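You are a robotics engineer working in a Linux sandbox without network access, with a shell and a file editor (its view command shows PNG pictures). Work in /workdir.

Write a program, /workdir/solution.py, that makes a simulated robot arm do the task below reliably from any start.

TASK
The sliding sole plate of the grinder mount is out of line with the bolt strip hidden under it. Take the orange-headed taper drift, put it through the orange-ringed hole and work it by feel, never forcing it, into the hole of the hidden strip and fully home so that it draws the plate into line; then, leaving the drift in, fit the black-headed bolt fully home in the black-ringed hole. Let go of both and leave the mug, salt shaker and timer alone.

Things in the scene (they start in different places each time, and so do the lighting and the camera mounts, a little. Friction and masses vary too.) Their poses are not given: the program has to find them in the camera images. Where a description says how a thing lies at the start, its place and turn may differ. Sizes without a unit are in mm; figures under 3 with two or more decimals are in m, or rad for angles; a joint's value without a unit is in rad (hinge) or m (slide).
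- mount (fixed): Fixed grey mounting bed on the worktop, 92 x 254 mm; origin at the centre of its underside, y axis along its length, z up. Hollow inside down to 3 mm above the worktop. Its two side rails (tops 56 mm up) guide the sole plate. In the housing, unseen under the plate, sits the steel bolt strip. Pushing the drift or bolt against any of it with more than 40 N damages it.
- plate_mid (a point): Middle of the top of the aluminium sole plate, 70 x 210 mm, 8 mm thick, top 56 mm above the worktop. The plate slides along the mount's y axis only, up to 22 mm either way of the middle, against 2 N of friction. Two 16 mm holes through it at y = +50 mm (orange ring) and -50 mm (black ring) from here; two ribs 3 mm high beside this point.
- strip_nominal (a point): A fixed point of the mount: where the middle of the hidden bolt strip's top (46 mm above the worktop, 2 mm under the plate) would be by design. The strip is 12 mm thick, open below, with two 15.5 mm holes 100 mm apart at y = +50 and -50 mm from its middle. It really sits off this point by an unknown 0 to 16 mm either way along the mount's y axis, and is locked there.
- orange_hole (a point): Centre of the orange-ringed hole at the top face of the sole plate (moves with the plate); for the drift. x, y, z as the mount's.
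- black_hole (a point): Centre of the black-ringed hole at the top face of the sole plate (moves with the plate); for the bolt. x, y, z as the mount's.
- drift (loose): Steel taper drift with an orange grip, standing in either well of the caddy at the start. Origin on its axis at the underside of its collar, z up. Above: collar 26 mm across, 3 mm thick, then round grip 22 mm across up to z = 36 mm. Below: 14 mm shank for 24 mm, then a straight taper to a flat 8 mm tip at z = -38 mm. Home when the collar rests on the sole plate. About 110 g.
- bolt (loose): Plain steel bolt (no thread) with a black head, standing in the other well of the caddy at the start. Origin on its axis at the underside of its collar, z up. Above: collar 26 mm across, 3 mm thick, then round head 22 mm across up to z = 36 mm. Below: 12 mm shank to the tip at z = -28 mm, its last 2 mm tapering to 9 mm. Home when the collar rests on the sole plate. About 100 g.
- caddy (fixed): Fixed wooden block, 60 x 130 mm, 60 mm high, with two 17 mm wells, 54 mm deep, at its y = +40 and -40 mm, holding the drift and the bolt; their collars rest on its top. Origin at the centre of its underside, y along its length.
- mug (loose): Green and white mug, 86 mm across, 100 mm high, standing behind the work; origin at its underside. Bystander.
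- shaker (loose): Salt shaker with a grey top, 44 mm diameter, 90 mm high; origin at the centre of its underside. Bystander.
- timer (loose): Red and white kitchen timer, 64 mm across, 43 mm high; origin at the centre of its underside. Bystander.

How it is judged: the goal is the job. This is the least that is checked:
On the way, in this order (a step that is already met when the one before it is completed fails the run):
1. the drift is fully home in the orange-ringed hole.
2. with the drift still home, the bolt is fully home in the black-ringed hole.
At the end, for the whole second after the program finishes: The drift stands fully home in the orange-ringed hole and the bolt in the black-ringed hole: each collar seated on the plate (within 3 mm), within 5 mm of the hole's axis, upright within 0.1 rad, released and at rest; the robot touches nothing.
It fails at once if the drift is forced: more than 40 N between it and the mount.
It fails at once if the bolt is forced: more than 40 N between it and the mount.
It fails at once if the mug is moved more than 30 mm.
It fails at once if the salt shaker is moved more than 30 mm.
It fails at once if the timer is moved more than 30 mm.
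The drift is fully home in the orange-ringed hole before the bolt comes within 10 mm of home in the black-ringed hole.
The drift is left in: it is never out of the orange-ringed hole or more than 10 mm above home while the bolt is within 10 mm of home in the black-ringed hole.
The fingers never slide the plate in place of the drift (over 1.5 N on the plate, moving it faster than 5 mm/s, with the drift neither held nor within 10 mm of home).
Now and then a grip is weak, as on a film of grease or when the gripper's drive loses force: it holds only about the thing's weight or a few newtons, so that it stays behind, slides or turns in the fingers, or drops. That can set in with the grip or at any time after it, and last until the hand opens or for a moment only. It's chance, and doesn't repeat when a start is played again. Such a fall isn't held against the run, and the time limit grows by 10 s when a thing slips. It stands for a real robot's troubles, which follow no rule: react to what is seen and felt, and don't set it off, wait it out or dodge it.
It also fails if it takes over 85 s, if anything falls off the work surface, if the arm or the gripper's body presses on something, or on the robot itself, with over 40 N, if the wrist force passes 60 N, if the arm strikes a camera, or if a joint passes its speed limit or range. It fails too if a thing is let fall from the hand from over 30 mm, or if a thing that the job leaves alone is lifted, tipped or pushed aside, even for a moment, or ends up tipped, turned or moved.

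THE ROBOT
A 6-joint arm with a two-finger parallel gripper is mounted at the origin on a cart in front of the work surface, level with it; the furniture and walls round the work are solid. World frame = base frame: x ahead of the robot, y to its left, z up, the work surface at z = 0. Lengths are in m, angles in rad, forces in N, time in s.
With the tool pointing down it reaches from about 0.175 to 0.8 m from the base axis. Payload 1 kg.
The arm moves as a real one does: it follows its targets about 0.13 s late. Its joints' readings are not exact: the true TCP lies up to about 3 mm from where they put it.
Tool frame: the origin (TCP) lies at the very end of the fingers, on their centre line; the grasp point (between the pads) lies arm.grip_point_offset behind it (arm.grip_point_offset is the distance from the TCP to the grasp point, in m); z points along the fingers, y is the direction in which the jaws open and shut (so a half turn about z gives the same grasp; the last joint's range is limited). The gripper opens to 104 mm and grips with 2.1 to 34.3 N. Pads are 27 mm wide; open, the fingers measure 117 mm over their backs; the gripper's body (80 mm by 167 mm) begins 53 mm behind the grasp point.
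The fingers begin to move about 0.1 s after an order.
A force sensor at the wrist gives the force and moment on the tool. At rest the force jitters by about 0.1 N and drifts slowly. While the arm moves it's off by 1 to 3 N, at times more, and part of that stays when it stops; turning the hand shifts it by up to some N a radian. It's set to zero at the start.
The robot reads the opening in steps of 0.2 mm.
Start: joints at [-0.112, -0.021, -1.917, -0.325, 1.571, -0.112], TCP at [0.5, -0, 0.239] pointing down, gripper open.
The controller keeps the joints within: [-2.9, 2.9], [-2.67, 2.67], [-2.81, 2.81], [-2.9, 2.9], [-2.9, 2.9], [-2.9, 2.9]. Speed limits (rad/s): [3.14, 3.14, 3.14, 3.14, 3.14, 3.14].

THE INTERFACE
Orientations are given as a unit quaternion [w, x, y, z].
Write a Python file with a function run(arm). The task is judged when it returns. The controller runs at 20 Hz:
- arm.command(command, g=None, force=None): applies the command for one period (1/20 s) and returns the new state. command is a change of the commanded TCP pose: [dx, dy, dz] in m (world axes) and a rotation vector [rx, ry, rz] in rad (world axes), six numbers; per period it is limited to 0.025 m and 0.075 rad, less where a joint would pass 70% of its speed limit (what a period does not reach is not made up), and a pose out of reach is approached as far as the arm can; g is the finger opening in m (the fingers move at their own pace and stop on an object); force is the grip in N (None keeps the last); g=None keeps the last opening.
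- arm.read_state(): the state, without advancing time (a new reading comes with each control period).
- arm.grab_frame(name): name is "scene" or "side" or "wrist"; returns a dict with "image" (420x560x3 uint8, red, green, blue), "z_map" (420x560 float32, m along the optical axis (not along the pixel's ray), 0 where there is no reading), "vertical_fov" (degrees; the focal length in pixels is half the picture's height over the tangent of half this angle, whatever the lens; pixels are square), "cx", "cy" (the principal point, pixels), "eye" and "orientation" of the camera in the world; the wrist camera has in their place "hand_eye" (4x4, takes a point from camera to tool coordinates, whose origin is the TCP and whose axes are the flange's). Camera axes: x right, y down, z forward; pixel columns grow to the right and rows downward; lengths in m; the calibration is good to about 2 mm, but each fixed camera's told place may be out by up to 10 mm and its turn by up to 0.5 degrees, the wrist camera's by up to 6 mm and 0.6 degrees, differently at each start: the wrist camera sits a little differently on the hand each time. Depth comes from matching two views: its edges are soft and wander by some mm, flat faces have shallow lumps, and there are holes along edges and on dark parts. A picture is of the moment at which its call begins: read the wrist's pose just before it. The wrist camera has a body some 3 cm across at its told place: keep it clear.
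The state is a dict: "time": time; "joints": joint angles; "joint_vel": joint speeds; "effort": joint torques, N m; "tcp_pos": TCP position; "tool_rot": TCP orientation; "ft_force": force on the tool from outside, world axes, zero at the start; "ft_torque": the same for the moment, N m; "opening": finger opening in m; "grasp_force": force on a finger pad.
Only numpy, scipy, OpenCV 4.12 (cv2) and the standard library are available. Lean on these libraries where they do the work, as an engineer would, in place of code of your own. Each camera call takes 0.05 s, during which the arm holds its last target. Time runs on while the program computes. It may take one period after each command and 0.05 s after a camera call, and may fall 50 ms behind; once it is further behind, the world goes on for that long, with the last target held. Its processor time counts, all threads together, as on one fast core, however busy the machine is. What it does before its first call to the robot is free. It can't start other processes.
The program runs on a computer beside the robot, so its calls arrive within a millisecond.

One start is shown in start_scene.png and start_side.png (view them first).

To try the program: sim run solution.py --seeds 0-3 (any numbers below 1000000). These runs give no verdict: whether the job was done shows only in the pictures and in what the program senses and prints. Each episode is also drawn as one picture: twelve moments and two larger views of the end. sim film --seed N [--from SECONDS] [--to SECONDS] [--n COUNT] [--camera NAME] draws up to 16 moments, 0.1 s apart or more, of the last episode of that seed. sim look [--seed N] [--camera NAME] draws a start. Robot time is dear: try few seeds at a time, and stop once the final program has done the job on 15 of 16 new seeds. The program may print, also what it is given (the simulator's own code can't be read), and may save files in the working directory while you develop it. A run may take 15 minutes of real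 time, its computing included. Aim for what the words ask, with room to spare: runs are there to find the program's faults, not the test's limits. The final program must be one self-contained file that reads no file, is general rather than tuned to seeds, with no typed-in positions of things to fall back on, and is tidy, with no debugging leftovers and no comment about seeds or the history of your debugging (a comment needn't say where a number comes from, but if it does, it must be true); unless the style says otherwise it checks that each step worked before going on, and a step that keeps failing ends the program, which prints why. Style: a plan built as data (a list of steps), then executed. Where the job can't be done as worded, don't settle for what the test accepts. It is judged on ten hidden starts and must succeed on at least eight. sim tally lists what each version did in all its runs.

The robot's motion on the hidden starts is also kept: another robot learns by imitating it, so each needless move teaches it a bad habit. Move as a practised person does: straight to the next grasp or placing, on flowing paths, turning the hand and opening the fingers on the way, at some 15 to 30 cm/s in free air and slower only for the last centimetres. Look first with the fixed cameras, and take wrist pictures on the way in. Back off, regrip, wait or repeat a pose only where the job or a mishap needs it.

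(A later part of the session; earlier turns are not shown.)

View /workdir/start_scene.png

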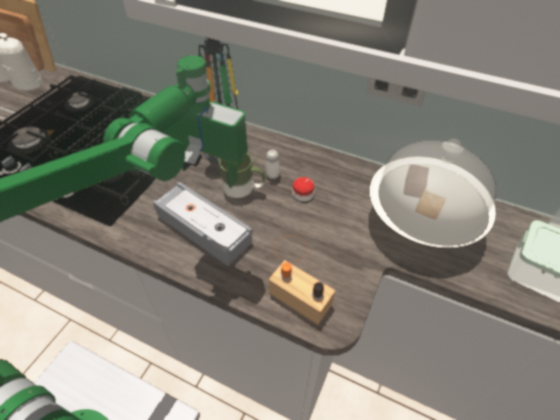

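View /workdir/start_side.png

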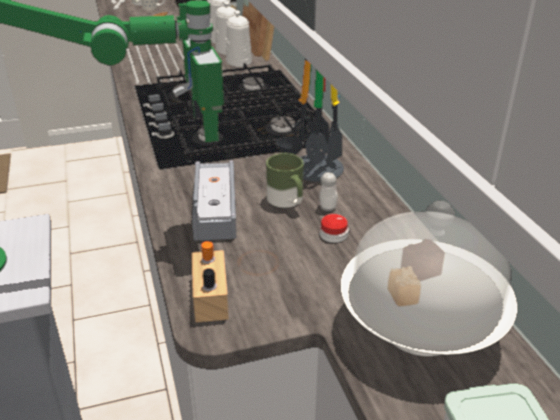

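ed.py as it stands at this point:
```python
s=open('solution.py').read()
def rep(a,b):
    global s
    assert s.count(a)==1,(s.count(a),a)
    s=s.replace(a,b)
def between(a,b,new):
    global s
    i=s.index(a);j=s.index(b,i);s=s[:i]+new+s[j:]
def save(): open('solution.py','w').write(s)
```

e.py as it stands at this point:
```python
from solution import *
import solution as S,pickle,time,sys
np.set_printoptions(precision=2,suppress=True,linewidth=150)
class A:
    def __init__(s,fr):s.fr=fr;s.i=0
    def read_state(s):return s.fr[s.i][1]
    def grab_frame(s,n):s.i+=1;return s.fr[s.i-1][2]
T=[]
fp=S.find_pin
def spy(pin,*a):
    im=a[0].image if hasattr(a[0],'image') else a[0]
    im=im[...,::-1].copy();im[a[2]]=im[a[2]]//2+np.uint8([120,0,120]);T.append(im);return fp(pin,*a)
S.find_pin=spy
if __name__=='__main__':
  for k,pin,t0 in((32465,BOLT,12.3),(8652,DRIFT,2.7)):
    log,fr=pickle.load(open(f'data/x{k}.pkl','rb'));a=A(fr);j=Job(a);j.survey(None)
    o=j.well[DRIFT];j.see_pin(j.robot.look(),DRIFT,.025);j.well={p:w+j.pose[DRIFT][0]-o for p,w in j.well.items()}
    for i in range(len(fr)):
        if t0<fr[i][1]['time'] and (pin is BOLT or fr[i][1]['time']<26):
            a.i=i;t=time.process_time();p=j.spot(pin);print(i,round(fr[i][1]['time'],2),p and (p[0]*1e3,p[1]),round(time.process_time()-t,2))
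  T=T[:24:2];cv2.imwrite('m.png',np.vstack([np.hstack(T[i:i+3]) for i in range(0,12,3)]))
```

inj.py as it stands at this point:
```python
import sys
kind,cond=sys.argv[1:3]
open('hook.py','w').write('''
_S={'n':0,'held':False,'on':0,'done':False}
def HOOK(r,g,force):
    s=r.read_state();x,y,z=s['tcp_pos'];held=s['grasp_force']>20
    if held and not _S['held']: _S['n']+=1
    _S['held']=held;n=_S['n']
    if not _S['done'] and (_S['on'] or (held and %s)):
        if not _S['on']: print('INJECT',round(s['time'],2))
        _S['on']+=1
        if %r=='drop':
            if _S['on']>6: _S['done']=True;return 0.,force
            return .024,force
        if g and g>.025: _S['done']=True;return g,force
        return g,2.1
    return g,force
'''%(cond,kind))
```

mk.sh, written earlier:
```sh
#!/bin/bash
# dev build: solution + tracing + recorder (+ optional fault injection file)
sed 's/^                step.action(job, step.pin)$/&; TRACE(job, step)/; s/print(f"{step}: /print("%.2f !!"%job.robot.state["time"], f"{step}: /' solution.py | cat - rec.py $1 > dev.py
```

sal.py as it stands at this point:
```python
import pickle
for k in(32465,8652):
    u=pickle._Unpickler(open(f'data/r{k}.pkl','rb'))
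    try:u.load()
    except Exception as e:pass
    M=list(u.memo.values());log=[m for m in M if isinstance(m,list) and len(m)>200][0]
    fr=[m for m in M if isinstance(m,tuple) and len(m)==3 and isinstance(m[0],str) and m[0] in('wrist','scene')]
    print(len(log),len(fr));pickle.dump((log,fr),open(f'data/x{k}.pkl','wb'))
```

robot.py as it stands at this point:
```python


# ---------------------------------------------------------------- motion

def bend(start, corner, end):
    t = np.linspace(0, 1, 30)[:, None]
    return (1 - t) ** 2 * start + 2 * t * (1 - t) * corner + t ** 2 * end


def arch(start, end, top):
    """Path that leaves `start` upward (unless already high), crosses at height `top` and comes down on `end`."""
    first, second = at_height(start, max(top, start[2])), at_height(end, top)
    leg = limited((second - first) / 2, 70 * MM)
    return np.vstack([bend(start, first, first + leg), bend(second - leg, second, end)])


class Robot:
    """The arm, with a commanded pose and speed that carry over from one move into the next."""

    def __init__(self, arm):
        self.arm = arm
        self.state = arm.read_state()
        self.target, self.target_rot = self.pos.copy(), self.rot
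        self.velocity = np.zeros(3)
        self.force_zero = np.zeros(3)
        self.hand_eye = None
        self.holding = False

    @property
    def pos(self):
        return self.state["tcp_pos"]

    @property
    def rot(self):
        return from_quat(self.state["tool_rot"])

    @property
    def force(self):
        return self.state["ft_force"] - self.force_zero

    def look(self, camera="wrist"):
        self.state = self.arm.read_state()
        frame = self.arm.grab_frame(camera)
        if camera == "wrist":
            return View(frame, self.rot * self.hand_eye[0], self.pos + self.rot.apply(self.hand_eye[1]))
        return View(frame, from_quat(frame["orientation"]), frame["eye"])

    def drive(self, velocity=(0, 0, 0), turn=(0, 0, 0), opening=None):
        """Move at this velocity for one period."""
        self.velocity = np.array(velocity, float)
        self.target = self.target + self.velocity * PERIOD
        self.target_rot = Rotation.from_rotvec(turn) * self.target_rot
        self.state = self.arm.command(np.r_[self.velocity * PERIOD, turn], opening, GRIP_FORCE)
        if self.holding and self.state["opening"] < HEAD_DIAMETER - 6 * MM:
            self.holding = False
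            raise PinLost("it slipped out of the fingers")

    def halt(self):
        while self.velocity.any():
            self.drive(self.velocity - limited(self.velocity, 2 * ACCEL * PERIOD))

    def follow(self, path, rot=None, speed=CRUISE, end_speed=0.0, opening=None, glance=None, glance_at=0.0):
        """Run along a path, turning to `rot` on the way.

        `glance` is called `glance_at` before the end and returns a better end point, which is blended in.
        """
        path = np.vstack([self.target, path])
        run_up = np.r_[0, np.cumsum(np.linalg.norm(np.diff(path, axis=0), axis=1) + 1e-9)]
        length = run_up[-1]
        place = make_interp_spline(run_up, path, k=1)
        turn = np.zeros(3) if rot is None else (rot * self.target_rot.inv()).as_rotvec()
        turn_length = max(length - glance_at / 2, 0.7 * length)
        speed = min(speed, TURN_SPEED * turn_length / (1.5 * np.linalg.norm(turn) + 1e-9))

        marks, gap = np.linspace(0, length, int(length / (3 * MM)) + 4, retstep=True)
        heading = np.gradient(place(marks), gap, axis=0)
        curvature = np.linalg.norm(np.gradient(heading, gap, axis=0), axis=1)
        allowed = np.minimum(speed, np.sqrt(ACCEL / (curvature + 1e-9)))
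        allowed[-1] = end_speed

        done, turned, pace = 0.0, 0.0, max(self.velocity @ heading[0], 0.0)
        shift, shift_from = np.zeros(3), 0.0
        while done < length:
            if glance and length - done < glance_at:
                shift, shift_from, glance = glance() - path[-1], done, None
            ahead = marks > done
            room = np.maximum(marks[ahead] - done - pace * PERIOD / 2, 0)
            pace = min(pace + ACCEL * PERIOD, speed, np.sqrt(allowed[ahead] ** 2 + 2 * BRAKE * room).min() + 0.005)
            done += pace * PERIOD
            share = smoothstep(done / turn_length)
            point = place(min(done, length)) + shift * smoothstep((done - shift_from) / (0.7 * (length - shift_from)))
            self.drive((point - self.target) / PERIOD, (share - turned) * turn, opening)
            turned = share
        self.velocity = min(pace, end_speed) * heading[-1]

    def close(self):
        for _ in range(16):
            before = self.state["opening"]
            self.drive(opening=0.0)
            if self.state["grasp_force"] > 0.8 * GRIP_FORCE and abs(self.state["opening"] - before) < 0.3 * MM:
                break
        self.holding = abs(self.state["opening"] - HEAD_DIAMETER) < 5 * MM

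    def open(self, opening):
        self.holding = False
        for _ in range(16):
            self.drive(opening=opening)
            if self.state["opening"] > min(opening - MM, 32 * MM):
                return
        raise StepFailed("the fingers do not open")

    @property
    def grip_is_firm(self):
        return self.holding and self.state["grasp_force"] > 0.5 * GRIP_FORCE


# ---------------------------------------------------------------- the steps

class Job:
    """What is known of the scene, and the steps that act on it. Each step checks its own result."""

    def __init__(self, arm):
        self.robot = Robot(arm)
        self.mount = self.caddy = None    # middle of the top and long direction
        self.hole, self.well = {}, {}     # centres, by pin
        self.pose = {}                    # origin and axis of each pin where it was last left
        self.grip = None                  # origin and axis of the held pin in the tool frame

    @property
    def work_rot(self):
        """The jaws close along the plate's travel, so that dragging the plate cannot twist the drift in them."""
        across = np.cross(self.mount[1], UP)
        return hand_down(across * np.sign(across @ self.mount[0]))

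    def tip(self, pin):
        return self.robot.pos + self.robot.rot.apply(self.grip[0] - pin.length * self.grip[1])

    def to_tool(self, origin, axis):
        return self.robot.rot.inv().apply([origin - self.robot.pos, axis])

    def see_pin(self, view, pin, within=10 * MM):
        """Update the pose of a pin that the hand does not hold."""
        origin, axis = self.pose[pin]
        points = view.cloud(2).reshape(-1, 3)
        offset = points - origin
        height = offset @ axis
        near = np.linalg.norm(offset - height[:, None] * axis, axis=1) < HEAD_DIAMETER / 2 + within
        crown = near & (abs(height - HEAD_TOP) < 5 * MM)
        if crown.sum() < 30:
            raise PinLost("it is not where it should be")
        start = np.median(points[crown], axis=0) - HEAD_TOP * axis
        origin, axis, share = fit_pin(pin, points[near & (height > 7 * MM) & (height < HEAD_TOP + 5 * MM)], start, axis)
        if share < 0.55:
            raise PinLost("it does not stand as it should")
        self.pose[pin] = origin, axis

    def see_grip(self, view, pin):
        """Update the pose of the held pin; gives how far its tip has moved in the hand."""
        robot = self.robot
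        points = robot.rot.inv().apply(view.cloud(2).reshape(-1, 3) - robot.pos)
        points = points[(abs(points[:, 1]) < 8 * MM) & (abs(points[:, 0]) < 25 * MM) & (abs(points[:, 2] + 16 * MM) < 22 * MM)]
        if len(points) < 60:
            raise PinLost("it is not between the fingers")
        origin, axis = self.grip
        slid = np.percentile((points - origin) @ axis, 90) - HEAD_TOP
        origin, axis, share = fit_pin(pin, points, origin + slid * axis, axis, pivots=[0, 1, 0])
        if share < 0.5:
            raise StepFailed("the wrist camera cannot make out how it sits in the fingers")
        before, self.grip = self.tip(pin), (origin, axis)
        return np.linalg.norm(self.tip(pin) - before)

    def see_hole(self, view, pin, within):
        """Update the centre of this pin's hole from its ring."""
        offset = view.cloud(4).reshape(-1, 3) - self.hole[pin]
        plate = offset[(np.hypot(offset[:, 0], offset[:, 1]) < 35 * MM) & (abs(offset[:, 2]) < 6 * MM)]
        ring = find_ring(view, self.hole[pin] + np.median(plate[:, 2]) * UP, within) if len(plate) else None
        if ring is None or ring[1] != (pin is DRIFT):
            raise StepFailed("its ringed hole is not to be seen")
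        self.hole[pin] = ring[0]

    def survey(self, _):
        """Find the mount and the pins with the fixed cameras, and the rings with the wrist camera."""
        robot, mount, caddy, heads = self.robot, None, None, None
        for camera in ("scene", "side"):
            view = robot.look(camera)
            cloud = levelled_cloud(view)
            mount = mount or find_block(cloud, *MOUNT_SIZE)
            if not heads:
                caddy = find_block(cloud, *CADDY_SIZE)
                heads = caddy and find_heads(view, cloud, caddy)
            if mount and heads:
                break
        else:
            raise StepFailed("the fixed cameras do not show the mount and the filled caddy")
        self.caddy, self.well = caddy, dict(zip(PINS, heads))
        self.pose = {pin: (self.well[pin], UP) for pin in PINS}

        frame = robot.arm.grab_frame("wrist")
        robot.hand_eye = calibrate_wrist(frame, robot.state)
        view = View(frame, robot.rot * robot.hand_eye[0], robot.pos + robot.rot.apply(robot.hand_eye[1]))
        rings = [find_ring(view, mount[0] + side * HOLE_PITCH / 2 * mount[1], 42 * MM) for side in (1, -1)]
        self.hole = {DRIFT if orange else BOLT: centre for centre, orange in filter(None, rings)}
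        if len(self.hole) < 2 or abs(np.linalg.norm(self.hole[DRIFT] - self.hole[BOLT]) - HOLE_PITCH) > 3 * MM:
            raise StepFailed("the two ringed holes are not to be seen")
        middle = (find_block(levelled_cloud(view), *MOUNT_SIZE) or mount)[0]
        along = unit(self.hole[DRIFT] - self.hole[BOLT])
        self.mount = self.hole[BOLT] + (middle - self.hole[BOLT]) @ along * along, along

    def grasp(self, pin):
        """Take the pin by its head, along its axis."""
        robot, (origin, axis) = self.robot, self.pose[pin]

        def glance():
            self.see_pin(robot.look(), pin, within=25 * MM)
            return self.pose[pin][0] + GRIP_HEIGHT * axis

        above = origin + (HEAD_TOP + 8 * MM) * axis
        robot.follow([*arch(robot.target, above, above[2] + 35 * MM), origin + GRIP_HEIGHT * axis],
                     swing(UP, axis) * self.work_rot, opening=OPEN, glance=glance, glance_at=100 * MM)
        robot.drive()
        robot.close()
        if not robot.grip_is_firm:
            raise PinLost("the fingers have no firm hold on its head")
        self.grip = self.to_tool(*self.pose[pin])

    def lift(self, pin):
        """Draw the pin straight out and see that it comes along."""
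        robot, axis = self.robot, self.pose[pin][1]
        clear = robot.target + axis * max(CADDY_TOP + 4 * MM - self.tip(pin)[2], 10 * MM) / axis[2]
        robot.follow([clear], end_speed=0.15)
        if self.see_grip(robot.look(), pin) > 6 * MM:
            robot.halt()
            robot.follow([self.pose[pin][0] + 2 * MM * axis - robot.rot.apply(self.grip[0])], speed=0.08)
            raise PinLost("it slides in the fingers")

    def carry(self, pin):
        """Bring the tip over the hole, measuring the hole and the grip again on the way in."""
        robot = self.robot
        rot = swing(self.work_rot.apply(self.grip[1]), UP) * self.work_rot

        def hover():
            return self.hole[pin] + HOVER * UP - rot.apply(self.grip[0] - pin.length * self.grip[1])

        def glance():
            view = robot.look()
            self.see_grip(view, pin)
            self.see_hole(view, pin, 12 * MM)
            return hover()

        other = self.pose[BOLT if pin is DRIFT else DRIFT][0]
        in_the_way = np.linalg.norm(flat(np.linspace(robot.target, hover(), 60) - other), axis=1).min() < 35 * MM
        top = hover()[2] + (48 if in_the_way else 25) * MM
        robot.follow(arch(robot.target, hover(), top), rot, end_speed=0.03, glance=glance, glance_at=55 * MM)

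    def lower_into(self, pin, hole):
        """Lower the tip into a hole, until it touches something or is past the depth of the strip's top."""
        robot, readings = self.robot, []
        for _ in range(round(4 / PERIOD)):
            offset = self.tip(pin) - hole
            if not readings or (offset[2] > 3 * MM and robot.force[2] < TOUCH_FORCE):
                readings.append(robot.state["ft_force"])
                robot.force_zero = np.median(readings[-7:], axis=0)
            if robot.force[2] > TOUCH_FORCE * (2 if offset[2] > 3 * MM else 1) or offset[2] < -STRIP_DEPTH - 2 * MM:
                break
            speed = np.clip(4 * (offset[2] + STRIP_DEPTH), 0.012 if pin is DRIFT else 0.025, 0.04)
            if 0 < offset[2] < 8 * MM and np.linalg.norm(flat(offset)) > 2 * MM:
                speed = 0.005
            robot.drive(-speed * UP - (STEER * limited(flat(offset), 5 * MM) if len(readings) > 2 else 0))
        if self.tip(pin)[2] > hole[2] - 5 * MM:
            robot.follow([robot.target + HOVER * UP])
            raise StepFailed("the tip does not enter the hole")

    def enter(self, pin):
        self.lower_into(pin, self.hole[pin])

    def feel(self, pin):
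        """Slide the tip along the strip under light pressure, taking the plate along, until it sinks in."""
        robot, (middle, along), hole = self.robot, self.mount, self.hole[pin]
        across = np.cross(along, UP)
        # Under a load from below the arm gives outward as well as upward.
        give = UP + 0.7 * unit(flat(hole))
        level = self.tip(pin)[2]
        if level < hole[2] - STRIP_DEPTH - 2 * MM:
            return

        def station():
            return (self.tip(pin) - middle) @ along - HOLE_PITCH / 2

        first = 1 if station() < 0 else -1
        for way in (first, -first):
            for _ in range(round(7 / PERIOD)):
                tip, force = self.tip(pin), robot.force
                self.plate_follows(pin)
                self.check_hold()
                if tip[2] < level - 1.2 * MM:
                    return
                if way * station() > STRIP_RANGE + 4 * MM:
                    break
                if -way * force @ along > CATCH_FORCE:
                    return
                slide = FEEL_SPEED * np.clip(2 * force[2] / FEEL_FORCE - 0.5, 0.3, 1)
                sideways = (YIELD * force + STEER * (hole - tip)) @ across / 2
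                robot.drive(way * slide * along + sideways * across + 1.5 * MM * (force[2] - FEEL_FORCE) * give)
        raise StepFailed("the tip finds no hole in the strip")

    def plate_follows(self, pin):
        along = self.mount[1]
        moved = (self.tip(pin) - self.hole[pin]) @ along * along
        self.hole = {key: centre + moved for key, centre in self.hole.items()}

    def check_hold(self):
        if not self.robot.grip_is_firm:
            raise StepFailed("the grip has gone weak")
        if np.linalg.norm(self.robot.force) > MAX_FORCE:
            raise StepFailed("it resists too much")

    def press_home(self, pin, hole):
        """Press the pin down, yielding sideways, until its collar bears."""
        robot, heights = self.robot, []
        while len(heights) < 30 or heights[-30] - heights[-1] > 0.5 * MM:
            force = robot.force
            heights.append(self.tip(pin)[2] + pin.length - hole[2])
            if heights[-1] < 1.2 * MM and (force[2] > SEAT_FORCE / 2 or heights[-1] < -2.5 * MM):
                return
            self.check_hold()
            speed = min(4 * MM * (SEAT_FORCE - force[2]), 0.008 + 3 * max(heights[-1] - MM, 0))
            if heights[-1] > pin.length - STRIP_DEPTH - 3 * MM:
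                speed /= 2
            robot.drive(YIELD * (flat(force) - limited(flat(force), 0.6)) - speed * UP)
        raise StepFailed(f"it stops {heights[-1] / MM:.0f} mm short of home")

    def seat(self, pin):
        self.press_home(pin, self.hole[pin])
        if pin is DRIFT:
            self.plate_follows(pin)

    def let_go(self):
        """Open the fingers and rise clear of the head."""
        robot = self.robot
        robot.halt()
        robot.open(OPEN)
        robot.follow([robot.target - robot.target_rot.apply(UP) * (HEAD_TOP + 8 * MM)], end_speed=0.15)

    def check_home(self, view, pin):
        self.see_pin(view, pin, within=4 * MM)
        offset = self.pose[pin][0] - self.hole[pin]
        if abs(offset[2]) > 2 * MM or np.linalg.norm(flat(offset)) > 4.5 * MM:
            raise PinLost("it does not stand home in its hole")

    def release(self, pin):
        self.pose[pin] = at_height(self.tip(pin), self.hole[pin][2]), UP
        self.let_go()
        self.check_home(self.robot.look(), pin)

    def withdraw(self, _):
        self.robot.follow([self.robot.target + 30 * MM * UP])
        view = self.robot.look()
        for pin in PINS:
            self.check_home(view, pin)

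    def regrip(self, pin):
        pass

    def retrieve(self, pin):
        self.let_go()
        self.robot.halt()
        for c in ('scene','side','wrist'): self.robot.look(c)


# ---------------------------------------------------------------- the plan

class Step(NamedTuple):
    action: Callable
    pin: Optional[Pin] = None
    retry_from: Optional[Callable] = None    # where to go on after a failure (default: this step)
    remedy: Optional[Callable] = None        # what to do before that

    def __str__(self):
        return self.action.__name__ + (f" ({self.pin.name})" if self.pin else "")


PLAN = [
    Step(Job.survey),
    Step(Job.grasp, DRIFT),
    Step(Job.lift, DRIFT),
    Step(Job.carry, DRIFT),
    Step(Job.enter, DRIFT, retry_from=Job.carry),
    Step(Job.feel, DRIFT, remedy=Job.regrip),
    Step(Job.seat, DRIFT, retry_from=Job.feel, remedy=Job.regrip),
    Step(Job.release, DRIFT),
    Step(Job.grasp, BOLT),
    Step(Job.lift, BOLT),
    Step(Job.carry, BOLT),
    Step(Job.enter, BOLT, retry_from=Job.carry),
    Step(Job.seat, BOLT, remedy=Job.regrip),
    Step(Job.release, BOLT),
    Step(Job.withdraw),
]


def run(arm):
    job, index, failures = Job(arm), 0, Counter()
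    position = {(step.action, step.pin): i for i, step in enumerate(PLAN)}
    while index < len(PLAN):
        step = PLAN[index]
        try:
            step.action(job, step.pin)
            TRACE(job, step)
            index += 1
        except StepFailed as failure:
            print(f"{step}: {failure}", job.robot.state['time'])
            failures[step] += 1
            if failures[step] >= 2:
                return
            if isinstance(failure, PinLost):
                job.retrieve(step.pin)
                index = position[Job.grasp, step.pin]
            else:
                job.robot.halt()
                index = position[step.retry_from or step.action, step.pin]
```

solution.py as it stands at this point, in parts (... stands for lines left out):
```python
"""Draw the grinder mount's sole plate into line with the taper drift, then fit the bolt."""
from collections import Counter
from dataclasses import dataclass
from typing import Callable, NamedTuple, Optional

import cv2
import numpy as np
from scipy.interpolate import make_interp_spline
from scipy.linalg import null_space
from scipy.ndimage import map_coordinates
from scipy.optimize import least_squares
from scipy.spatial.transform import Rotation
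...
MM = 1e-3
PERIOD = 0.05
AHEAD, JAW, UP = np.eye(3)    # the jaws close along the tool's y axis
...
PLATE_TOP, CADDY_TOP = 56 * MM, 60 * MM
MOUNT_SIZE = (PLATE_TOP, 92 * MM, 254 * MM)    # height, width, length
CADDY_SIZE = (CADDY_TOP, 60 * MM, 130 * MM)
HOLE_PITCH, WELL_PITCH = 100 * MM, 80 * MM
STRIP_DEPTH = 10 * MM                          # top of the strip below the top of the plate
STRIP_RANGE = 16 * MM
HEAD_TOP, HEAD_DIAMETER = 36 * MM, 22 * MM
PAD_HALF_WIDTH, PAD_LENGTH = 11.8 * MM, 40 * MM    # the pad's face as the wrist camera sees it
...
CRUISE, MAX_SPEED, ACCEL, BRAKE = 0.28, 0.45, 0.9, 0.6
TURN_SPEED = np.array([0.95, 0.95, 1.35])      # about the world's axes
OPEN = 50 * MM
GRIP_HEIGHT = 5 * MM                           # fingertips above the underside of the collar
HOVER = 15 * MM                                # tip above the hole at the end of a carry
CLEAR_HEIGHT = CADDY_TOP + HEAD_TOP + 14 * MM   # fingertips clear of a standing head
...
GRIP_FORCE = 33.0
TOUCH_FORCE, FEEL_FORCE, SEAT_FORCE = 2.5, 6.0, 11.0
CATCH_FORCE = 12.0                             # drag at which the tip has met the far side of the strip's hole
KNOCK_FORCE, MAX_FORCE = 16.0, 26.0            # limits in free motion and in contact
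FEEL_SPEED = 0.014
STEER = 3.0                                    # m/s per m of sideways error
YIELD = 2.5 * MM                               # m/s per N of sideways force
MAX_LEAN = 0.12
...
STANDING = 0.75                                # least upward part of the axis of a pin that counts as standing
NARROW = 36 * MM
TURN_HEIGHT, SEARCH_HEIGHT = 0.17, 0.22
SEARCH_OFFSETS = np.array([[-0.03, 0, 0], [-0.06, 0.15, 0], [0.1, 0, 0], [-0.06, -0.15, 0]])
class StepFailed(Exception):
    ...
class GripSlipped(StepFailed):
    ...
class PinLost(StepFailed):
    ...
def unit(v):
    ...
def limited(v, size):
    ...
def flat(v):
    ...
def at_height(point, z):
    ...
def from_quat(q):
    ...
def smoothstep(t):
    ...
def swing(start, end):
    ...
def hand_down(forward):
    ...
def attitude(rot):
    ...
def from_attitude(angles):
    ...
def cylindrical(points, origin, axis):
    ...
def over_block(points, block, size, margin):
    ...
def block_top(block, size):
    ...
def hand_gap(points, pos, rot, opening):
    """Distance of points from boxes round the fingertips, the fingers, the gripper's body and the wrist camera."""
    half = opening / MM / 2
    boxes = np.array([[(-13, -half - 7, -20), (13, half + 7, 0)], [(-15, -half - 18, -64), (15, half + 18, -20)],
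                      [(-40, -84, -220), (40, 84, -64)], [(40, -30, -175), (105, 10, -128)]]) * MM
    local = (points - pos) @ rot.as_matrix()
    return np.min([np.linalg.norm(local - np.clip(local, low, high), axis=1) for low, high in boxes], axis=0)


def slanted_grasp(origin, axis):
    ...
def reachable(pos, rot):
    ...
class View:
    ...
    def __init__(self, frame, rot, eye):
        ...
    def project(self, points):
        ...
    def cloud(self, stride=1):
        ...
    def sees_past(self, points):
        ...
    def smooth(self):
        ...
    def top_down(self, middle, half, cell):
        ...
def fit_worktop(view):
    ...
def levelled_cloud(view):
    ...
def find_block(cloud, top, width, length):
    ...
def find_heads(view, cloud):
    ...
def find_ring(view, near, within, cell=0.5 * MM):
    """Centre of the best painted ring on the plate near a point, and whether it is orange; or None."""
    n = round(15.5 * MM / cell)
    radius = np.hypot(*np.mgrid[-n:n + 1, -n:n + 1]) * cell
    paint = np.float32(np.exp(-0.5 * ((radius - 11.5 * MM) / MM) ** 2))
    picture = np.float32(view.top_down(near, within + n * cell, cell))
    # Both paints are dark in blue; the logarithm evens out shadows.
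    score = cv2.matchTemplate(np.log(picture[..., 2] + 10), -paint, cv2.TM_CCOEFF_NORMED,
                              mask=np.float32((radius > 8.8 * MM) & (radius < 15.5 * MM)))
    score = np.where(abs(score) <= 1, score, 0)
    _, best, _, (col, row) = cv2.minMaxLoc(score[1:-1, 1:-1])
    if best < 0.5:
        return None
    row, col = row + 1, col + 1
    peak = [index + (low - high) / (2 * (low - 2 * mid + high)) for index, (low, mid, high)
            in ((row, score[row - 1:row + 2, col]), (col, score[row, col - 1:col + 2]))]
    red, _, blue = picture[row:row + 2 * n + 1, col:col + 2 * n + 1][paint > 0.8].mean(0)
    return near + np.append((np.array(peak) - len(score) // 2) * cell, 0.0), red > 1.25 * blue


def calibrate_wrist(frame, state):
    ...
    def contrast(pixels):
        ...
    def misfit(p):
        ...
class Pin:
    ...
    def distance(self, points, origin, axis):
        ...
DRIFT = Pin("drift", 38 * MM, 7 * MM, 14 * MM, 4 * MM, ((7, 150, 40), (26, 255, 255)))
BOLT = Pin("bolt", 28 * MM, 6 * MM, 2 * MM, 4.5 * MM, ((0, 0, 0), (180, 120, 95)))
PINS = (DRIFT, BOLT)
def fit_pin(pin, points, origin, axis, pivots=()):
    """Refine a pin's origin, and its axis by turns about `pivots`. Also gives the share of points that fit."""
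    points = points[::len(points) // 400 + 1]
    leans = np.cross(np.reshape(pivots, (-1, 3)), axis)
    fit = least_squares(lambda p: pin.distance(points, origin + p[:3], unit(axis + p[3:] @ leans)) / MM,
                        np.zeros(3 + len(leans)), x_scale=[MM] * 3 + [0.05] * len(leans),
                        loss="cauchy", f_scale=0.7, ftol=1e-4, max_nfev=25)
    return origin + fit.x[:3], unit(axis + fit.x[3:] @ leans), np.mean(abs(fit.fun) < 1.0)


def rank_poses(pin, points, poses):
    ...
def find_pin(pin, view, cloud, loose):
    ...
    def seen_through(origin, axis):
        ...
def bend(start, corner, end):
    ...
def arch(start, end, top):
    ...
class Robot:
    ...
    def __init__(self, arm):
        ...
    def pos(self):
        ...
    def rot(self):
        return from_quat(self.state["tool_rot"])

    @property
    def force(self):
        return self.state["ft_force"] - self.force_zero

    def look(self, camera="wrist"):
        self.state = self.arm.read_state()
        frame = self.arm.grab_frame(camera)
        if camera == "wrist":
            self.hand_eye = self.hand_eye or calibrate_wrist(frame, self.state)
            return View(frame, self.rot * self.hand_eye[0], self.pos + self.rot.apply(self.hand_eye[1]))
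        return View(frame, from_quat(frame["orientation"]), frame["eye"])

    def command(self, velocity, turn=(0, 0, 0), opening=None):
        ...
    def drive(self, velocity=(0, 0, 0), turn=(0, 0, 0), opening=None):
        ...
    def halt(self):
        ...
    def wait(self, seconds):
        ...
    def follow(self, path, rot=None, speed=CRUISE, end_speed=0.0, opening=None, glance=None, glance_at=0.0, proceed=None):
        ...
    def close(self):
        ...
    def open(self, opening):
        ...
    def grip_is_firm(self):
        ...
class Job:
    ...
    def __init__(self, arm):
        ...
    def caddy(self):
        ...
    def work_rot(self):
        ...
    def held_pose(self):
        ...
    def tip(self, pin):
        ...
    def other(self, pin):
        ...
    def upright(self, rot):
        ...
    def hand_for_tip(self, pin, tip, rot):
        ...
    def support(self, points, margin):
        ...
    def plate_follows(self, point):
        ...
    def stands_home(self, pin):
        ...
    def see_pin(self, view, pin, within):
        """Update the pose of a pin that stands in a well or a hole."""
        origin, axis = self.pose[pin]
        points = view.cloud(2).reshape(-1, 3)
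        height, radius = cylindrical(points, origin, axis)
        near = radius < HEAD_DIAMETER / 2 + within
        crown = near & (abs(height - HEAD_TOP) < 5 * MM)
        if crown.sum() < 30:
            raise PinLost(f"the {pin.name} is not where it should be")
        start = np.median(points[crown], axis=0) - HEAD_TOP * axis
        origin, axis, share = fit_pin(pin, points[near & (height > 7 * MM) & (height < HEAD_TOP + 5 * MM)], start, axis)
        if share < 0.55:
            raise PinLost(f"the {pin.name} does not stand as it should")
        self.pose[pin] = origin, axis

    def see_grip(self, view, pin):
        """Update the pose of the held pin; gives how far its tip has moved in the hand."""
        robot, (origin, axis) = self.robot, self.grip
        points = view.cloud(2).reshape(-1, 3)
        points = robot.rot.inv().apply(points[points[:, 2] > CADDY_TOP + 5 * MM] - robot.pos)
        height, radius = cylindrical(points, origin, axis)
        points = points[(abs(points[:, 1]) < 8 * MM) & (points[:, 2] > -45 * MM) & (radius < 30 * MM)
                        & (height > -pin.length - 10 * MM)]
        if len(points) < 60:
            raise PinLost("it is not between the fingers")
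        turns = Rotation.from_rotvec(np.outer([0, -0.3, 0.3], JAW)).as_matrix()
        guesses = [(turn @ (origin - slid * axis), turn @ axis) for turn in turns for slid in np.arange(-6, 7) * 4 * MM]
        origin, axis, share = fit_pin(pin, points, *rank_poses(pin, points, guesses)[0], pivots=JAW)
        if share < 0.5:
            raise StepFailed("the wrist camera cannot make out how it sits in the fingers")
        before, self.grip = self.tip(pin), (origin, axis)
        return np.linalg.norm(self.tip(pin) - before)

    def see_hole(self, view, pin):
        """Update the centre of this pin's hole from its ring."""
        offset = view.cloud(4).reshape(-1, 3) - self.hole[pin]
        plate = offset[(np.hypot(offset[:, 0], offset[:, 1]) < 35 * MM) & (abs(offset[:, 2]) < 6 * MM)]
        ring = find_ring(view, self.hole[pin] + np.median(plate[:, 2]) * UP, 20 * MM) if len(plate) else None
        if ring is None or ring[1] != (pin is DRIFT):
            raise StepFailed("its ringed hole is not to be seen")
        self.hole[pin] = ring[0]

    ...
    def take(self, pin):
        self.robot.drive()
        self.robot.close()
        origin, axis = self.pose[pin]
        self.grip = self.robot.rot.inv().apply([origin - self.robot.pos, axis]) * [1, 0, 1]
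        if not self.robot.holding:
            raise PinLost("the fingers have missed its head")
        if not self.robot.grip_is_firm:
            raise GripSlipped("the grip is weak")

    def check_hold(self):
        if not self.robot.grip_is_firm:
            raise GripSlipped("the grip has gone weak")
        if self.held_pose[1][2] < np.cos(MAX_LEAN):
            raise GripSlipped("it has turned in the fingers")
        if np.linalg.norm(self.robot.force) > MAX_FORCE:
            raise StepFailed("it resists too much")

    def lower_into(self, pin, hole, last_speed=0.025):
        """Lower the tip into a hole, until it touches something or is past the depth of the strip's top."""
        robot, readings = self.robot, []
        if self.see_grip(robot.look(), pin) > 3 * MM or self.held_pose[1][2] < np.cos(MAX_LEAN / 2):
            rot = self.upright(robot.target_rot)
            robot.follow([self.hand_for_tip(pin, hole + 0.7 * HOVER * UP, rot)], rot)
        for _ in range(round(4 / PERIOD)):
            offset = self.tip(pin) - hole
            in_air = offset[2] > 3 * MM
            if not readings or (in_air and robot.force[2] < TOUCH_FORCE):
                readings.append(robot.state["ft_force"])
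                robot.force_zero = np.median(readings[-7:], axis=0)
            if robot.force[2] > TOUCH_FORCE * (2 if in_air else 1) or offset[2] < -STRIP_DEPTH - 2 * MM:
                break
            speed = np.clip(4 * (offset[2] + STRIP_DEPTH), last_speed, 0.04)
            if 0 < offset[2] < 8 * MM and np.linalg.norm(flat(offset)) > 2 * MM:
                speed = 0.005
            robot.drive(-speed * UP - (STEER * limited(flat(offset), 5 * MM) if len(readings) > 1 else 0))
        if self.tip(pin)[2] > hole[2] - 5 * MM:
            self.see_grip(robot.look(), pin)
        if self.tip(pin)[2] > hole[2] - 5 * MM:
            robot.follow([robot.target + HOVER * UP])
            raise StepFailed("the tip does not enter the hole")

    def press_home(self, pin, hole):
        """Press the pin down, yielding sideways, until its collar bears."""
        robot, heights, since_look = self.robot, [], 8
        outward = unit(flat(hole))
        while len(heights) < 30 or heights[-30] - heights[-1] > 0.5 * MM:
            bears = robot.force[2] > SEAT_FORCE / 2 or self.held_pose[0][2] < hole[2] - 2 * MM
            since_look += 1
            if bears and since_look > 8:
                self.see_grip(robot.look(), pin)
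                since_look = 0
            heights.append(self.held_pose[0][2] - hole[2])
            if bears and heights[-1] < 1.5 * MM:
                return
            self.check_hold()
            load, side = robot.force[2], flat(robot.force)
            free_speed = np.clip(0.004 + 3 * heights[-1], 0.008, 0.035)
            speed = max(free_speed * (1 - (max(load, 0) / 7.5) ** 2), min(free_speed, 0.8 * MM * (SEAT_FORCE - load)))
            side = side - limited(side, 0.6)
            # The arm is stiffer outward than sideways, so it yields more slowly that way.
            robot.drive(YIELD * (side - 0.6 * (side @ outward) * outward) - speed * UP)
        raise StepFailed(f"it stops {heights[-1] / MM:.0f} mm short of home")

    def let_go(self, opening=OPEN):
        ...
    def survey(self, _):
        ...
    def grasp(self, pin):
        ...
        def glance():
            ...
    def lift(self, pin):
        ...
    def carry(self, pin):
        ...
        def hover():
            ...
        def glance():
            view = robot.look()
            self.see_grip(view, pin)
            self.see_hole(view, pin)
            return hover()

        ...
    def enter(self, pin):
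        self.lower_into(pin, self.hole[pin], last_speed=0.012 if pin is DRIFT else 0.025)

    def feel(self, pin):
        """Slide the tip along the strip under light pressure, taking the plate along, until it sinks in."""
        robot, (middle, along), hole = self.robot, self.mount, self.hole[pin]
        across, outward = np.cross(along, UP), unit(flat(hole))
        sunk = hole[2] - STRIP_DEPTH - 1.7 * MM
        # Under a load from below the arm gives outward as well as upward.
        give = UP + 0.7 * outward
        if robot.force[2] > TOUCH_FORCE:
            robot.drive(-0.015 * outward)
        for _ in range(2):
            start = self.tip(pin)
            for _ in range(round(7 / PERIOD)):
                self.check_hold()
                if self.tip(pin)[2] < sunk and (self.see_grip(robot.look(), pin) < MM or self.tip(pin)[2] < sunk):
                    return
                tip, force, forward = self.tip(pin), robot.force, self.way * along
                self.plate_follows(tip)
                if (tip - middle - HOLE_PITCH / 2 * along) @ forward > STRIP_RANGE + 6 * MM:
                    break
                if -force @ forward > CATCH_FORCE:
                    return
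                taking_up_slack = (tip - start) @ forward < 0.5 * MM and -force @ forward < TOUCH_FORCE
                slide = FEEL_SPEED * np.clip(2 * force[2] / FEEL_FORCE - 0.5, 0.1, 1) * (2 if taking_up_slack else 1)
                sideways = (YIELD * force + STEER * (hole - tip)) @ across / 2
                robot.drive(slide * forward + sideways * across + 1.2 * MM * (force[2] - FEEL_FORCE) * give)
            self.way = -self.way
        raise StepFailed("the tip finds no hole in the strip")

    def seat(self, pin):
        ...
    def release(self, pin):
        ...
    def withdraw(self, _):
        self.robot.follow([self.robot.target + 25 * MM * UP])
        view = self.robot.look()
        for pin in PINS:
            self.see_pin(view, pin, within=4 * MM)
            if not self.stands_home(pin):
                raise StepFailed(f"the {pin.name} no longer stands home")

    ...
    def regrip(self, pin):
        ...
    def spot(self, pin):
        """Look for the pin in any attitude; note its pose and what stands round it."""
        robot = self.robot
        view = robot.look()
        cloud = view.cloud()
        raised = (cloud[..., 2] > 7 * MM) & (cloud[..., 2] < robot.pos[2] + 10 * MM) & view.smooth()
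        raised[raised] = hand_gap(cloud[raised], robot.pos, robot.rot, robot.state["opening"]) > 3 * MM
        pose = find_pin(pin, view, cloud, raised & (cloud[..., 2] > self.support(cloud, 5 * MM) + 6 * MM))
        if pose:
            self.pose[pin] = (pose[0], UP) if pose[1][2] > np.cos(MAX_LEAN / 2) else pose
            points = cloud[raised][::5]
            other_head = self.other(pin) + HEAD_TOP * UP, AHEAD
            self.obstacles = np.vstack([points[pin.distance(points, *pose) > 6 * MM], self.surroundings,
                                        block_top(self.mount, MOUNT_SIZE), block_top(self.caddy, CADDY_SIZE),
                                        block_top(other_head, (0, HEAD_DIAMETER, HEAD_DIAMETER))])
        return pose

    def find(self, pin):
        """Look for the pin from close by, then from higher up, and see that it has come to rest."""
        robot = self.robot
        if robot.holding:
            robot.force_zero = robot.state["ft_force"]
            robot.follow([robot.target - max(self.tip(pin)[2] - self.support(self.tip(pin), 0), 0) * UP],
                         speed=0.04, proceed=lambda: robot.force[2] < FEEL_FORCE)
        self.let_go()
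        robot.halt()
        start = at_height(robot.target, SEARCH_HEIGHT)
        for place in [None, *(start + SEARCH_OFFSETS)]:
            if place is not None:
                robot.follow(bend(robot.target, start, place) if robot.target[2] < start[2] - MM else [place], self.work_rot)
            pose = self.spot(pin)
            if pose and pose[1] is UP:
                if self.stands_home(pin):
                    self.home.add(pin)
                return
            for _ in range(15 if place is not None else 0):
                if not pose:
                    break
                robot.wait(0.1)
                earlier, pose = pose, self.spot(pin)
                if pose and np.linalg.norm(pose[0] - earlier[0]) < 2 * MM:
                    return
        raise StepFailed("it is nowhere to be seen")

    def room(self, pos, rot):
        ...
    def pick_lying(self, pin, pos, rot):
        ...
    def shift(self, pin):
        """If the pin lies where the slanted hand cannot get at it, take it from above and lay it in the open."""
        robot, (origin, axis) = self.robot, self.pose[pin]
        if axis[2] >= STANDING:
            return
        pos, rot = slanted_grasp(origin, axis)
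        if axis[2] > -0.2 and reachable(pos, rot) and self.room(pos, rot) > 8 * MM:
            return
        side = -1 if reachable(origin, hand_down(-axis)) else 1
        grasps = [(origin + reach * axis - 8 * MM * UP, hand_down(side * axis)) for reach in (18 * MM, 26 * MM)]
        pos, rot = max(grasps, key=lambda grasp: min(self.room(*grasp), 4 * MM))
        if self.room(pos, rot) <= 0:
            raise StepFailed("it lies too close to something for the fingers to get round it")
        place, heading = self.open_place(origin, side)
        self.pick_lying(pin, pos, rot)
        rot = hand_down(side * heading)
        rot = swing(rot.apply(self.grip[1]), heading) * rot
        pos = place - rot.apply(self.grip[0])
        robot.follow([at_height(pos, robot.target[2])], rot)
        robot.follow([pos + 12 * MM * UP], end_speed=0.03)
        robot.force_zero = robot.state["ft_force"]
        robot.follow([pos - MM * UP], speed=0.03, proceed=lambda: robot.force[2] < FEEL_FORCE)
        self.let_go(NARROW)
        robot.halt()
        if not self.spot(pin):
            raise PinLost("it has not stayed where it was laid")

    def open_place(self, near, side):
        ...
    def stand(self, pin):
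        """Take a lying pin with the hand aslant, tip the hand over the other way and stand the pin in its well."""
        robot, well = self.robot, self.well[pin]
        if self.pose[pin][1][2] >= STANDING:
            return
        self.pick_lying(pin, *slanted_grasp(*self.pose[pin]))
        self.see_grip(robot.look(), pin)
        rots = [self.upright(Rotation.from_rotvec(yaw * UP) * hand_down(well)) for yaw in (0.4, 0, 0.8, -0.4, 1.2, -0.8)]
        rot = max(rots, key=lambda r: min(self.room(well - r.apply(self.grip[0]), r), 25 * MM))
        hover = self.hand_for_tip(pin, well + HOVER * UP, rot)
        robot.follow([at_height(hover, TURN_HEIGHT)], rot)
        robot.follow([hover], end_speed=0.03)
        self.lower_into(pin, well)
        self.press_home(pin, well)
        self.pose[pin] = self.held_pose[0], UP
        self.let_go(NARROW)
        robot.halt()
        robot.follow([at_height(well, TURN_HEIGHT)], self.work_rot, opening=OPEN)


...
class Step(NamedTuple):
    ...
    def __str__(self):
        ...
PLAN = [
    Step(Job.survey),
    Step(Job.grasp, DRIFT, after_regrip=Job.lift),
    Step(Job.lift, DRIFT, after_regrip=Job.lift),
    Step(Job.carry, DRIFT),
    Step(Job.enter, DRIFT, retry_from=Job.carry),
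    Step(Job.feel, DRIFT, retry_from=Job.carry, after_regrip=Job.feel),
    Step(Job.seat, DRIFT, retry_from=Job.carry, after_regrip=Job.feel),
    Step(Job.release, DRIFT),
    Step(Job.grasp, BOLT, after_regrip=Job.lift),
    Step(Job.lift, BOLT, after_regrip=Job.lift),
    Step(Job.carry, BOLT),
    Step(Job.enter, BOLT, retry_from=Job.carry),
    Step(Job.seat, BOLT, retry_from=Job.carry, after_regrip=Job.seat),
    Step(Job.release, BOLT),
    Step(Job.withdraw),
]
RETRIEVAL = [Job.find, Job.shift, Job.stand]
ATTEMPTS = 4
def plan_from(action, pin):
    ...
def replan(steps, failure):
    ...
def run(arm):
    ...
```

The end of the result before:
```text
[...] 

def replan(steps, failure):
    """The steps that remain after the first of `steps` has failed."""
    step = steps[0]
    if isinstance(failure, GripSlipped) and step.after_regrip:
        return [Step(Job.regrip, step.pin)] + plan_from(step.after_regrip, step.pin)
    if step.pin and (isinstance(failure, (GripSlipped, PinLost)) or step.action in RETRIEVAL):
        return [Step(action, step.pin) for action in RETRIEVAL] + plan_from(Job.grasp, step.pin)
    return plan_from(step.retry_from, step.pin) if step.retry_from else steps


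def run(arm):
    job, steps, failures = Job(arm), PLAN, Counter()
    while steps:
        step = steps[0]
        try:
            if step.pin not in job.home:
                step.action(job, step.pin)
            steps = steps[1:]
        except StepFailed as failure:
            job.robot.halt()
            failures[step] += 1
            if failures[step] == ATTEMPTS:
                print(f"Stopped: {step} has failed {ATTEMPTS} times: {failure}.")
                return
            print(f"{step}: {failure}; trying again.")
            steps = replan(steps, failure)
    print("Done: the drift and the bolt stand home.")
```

```bash
cd /workdir; python3 - <<'E'
from ed import *
between("    boxes = np.array([[(-13","    return np.min([np.linalg",'''    boxes = np.array([[(-13, half, -20), (13, half + 7, 0)], [(-15, half, -64), (15, half + 18, -20)],
                      [(-40, 0, -220), (40, 84, -64)], [(40, 0, -175), (105, 30, -128)]]) * MM
    local = (points - pos) @ rot.as_matrix()
    local[:, 1] = abs(local[:, 1])
''')
rep('''        height, radius = cylindrical(points, origin, axis)
        near = radius < HEAD_DIAMETER / 2 + within
''','''        points = points[points[:, 2] > CADDY_TOP + 5 * MM]
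        height, radius = cylindrical(points, origin, axis)
        near = radius < HEAD_DIAMETER / 2 + within
        near[near] = self.robot.off_hand(points[near])
''')
rep("raised[raised] = hand_gap(cloud[raised], robot.pos, robot.rot, robot.state[\"opening\"]) > 3 * MM","raised[raised] = robot.off_hand(cloud[raised])")
rep('''    def look(self''','''    def off_hand(self, points):
        return hand_gap(points, self.pos, self.rot, self.state["opening"]) > 3 * MM

    def look(self''')
rep('''        self.robot.drive()
        self.robot.close()
''','''        self.robot.drive()
        self.robot.tare()
        self.robot.close()
''')
import ed
ed.s=ed.s.replace('robot.force_zero = robot.state["ft_force"]','robot.tare()')
rep('''    def off_hand''','''    def tare(self):
        self.force_zero = self.state["ft_force"]

    def off_hand''')
rep('''            raise GripSlipped("it has turned in the fingers")
''','''            raise GripSlipped("it has turned in the fingers")
        if self.grip[0][2] > HEAD_TOP / 2:
            raise GripSlipped("only the end of its head is still held")

    def check_force(self):
''')
rep('''            self.check_hold()
            load,''','''            self.check_force()
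            load,''')
rep('''        raise StepFailed(f"it stops''','''        self.check_hold()
        raise StepFailed(f"it stops''')
rep('''                self.check_hold()
                if self.tip(pin)[2] < sunk and (self.see_grip(robot.look(), pin) < MM or self.tip(pin)[2] < sunk):
                    return
''','''                # The hand also sinks when the drift slides up in the fingers; the picture tells the two apart.
                if self.tip(pin)[2] < sunk and (self.see_grip(robot.look(), pin) < MM or self.tip(pin)[2] < sunk):
                    return
                self.check_hold()
                self.check_force()
''')
save()
E
cat > g.py <<'E'
import re,pickle,glob,numpy as np
src=open('solution.py').read().replace("    if best < 0.5:\n","    SC.append(round(best,2))\n    if best < 0.5:\n").replace("    return origin + fit.x[:3], unit","    SH.append(round(float(np.mean(abs(fit.fun)<1)),2))\n    return origin + fit.x[:3], unit").replace("    return near + np.append","    SC.append('r%.2f'%(red/blue))\n    return near + np.append")
SC=[];SH=[];exec(src)
from e import A
for k in(11083,42321,28561,34622,17743,10227,10435,39207,26192):
    log,fr=pickle.load(open(f'data/r{k}.pkl','rb'));a=A(fr);j=Job(a);SC.clear();j.survey(None);print(k,SC)
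    for i,(n,s,f) in enumerate(fr):
        if s['opening']<.025 and s['tcp_pos'][1]>-.03 and .1<s['tcp_pos'][2]<.17 and from_quat(s['tool_rot']).apply(UP)[2]<-.99:
            pin=DRIFT if f['image'][300,300,0]>1.5*f['image'][300,300,2] else BOLT
            a.i=i;v=j.robot.look();SC.clear();SH.clear();j.grip=(.007*UP,-UP)
            if pin is BOLT: j.hole[pin]=at_height(log[-1][0]['tcp_pos'],.056)
            try: j.see_grip(v,pin);j.see_hole(v,pin)
            except StepFailed as e: print(e)
            print('   ',pin.name,SC,SH,j.hole[pin]*1e3)
E
python3 g.py
```

```text
11083 [0.83, 'r1.01', 0.96, 'r3.08']
    drift [0.94, 'r4.55'] [0.9] [486.1  133.27  55.65]
    drift [0.87, 'r6.06'] [0.91] [486.21 132.38  55.66]
    bolt [0.78, 'r1.00'] [0.89] [497.27  63.33  55.62]
    bolt [0.9, 'r1.00'] [0.88] [497.42  62.65  55.68]
42321 [0.97, 'r3.01', 0.98, 'r0.98']
    drift [0.93, 'r5.88'] [0.92] [493.28  93.76  55.42]
    drift [0.85, 'r5.55'] [0.92] [493.5   93.72  55.54]
    bolt [0.95, 'r0.95'] [0.9] [488.32  27.35  55.52]
    bolt [0.87, 'r0.96'] [0.9] [488.69  27.26  55.58]
28561 [0.73, 'r0.98', 0.94, 'r4.07']
    drift [0.92, 'r7.81'] [0.89] [475.2  138.28  55.75]
    bolt [0.9, 'r0.98'] [0.92] [479.31  42.97  55.78]
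34622 [0.98, 'r2.81', 0.92, 'r0.98']
    drift [0.98, 'r2.50'] [0.93] [498.52 120.24  56.55]
    bolt [0.97, 'r0.96'] [0.91] [480.39  45.55  56.41]
17743 [0.99, 'r0.99', 0.98, 'r2.02']
    drift [0.94, 'r1.87'] [0.94] [530.59 126.79  56.07]
    drift [0.76, 'r2.23'] [0.91] [530.58 125.65  56.1 ]
    bolt [0.96, 'r1.00'] [0.91] [542.47  49.75  56.07]
    bolt [0.79, 'r1.00'] [0.91] [542.31  48.58  56.18]
10227 [0.95, 'r3.75', 0.98, 'r0.98']
    drift [0.7, 'r1.90'] [0.92] [521.07 110.78  56.1 ]
    drift [0.83, 'r4.63'] [0.93] [520.92 108.98  56.08]
    bolt [0.89, 'r0.97'] [0.91] [495.03  14.26  56.03]
10435 [0.89, 'r4.40', 0.99, 'r1.00']
    drift [0.98, 'r9.47'] [0.93] [552.29 142.9   55.49]
    drift [0.88, 'r5.42'] [0.92] [552.48 142.71  55.63]
    bolt [0.98, 'r0.99'] [0.9] [536.83  66.51  55.46]
    bolt [0.91, 'r0.98'] [0.91] [537.01  66.34  55.46]
39207 [0.92, 'r3.31', 0.91, 'r0.95']
    drift [0.97, 'r6.57'] [0.92] [477.81 115.31  55.99]
    drift [0.88, 'r5.75'] [0.93] [477.94 115.34  55.98]
    bolt [0.98, 'r0.93'] [0.88] [462.52  32.67  55.95]
    bolt [0.92, 'r0.93'] [0.93] [462.73  32.7   55.97]
26192 [0.98, 'r2.78', 0.98, 'r0.93']
the wrist camera cannot make out how it sits in the fingers
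    bolt [] [0.39] [543.57  51.65  56.  ]
it is not between the fingers
    bolt [] [] [543.57  51.65  56.  ]
    drift [0.91, 'r3.13'] [0.91] [557.18 152.32  56.08]
    drift [0.89, 'r2.85'] [0.9] [557.28 152.34  56.08]
    bolt [0.88, 'r0.92'] [0.89] [543.54  53.21  56.14]
    bolt [0.89, 'r0.94'] [0.91] [543.68  53.19  56.09]
```

```bash
cd /workdir; python3 - <<'E'
from ed import *
between("    # Both paints are dark","    score = np.where",'''    # Both paints make a thin dark line in blue; the black-hat of its logarithm keeps the line and drops shadows.
    lines = cv2.morphologyEx(np.log(picture[..., 2] + 10), cv2.MORPH_BLACKHAT,
                             cv2.getStructuringElement(cv2.MORPH_ELLIPSE, (11, 11)))
    score = cv2.matchTemplate(lines, paint, cv2.TM_CCOEFF_NORMED, mask=np.float32(abs(radius - 12.2 * MM) < 3.3 * MM))
''')
rep("def see_hole(self, view, pin):","def see_hole(self, view, pin, within):")
rep("* UP, 20 * MM) if len(plate)","* UP, within) if len(plate)")
rep("self.see_hole(view, pin)","self.see_hole(view, pin, within=20 * MM)")
rep("def lower_into(self, pin, hole, last","def lower_into(self, view, pin, hole, last")
rep("if self.see_grip(robot.look(), pin) > 3 * MM or","if self.see_grip(view, pin) > 3 * MM or")
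rep("self.lower_into(pin, well)","self.lower_into(robot.look(), pin, well)")
rep("        self.lower_into(pin, self.hole[pin], last",'''        view = self.robot.look()
        with suppress(StepFailed):    # the pin may hide the ring by now; the fix from the carry then stands
            self.see_hole(view, pin, within=4 * MM)
        self.lower_into(view, pin, self.hole[pin], last''')
rep("from dataclasses","from contextlib import suppress\nfrom dataclasses")
save()
E
sed -i 's/j.see_hole(v,pin)/j.see_hole(v,pin,.02)/' g.py; python3 g.py
t(){ python3 inj.py "$2" "$3"; ./mk.sh hook.py; sim run dev.py --seeds $1; }
t 14 drop "s['time']>11 and y>-.1 and z>.12"; t 15 drop "y>.05 and z<.103"
```

```text
11083 [0.92, 'r1.01', 0.96, 'r3.08']
    drift [0.92, 'r4.56'] [0.9] [486.09 133.27  55.65]
    drift [0.83, 'r6.05'] [0.91] [486.21 132.38  55.66]
    bolt [0.87, 'r1.00'] [0.89] [497.25  63.44  55.62]
    bolt [0.83, 'r1.00'] [0.88] [497.39  62.65  55.68]
42321 [0.96, 'r3.01', 0.97, 'r0.98']
    drift [0.94, 'r5.87'] [0.92] [493.3   93.76  55.42]
    drift [0.82, 'r5.58'] [0.92] [493.53  93.72  55.54]
    bolt [0.95, 'r0.95'] [0.9] [488.34  27.36  55.52]
    bolt [0.83, 'r0.96'] [0.9] [488.64  27.25  55.58]
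28561 [0.88, 'r0.98', 0.93, 'r4.07']
    drift [0.94, 'r7.80'] [0.89] [475.15 138.33  55.75]
    bolt [0.95, 'r0.98'] [0.92] [479.23  43.04  55.78]
34622 [0.97, 'r2.81', 0.97, 'r0.98']
    drift [0.97, 'r2.50'] [0.93] [498.51 120.24  56.55]
    bolt [0.98, 'r0.96'] [0.91] [480.38  45.59  56.41]
17743 [0.98, 'r0.99', 0.98, 'r2.02']
    drift [0.9, 'r1.87'] [0.94] [530.58 126.8   56.07]
    drift [0.86, 'r2.22'] [0.91] [530.63 125.66  56.1 ]
    bolt [0.92, 'r1.00'] [0.91] [542.46  49.75  56.07]
    bolt [0.84, 'r1.00'] [0.91] [542.45  48.62  56.18]
10227 [0.94, 'r3.75', 0.96, 'r0.98']
    drift [0.56, 'r1.90'] [0.92] [521.07 110.81  56.1 ]
    drift [0.8, 'r4.68'] [0.93] [520.91 108.98  56.08]
    bolt [0.83, 'r0.97'] [0.91] [495.04  14.25  56.03]
10435 [0.94, 'r4.40', 0.98, 'r1.00']
    drift [0.97, 'r9.42'] [0.93] [552.29 142.9   55.49]
    drift [0.84, 'r5.41'] [0.92] [552.47 142.72  55.63]
    bolt [0.97, 'r0.99'] [0.9] [536.83  66.52  55.46]
    bolt [0.84, 'r0.98'] [0.91] [537.    66.34  55.46]
39207 [0.96, 'r3.31', 0.96, 'r0.95']
    drift [0.96, 'r6.61'] [0.92] [477.8  115.32  55.99]
    drift [0.84, 'r5.75'] [0.93] [477.95 115.34  55.98]
    bolt [0.97, 'r0.93'] [0.88] [462.52  32.67  55.95]
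    bolt [0.84, 'r0.93'] [0.93] [462.68  32.7   55.97]
26192 [0.97, 'r2.78', 0.98, 'r0.93']
the wrist camera cannot make out how it sits in the fingers
    bolt [] [0.39] [543.57  51.65  56.  ]
it is not between the fingers
    bolt [] [] [543.57  51.65  56.  ]
    drift [0.98, 'r3.13'] [0.91] [557.12 152.36  56.08]
    drift [0.84, 'r2.85'] [0.9] [557.28 152.33  56.08]
    bolt [0.98, 'r0.92'] [0.89] [543.47  53.24  56.14]
    bolt [0.83, 'r0.94'] [0.91] [543.67  53.18  56.09]
seed 14: ran (17.58 s, 0.73 s of it while the program computed)
  peaks (forces smoothed over 0.04 s; joint_speed as a share of its limit): {'wrist_N': 9.8, 'joint_speed': 0.27}
  printed:
    0.05 survey  g0
    2.10 grasp (drift)  g33
    2.45 lift (drift) grip (-1.1 0.0 6.7) tilt 0.012 g33
    4.15 carry (drift) grip (-1.1 -0.1 6.7) tilt 0.010 g33
    5.10 enter (drift) tip (0.7 -0.5 -10.0) F(-2.4 -0.4 5.4) st -17.3 g33
    6.60 feel (drift) tip (-0.3 0.8 -12.0) F(1.9 -2.2 2.9) st 4.6 g33
    7.80 seat (drift) tip (0.7 0.2 -38.0) F(-1.0 -0.2 6.2) st 4.5 g33
    8.40 release (drift) (-0.7 -0.1 -0.1) g0
    10.50 grasp (bolt)  g33
    10.80 lift (bolt) grip (-1.1 -0.1 6.7) tilt 0.000 g33
    INJECT 11.3
    11.90 !! carry (bolt): it has slipped out of the fingers; trying again.
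    13.41 find (bolt) (491.8 -3.5 66.1)(2.8 9.6 0.1) g0
    13.41 !! shift (bolt): there is no open place to lay it; trying again.
    14.26 find (bolt) (491.9 -3.1 66.2)(2.9 9.6 -0.0) g0
    14.26 !! shift (bolt): there is no open place to lay it; trying again.
    15.09 find (bolt) (491.9 -3.1 66.3)(2.9 9.6 -0.0) g0
    15.09 !! shift (bolt): there is no open place to lay it; trying again.
    16.03 find (bolt) (491.8 -3.2 66.0)(2.9 9.6 -0.0) g0
    Stopped: shift (bolt) has failed 4 times: there is no open place to lay it.
    log 28105 weak []
seed 14 drawn, picture: /workdir/pics/film_20_14.png
1 run
seed 15: ran (19.06 s, 0.06 s of it while the program computed)
  peaks (forces smoothed over 0.04 s; joint_speed as a share of its limit): {'wrist_N': 11.31, 'joint_speed': 0.2}
  printed:
    0.05 survey  g0
    2.56 grasp (drift)  g33
    2.91 lift (drift) grip (-1.5 0.1 6.9) tilt 0.003 g33
    5.21 carry (drift) grip (-1.4 0.1 7.0) tilt 0.005 g33
    INJECT 5.76
    6.21 enter (drift) tip (0.4 -0.8 -11.1) F(-1.0 0.0 3.5) st -22.3 g33
    8.16 feel (drift) tip (-1.6 0.5 -11.7) F(2.5 -2.9 3.2) st 1.5 g33
    9.41 seat (drift) tip (0.0 -0.0 -38.2) F(-3.0 -1.7 7.2) st 0.1 g33
    10.01 release (drift) (-0.9 0.5 -0.1) g0
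    12.71 grasp (bolt)  g33
    13.01 lift (bolt) grip (-1.5 0.2 6.9) tilt 0.006 g33
    14.46 !! carry (bolt): its ringed hole is not to be seen; trying again.
    15.01 carry (bolt) grip (-1.4 0.0 7.0) tilt 0.002 g33
    15.96 enter (bolt) tip (-0.0 -0.1 -12.1) F(-0.4 -0.5 0.2) st 0.1 g33
    16.71 seat (bolt) tip (1.1 -0.3 -28.2) F(-5.6 -0.3 8.3) st 0.1 g33
    17.31 release (bolt) (0.2 -0.2 -0.2) g0
    17.71 withdraw (-0.9 0.7 -0.1) (-0.0 -0.1 -0.1) g0
    Done: the drift and the bolt stand home.
    log 3744 weak []
seed 15 drawn, picture: /workdir/pics/film_21_15.png
1 run
```

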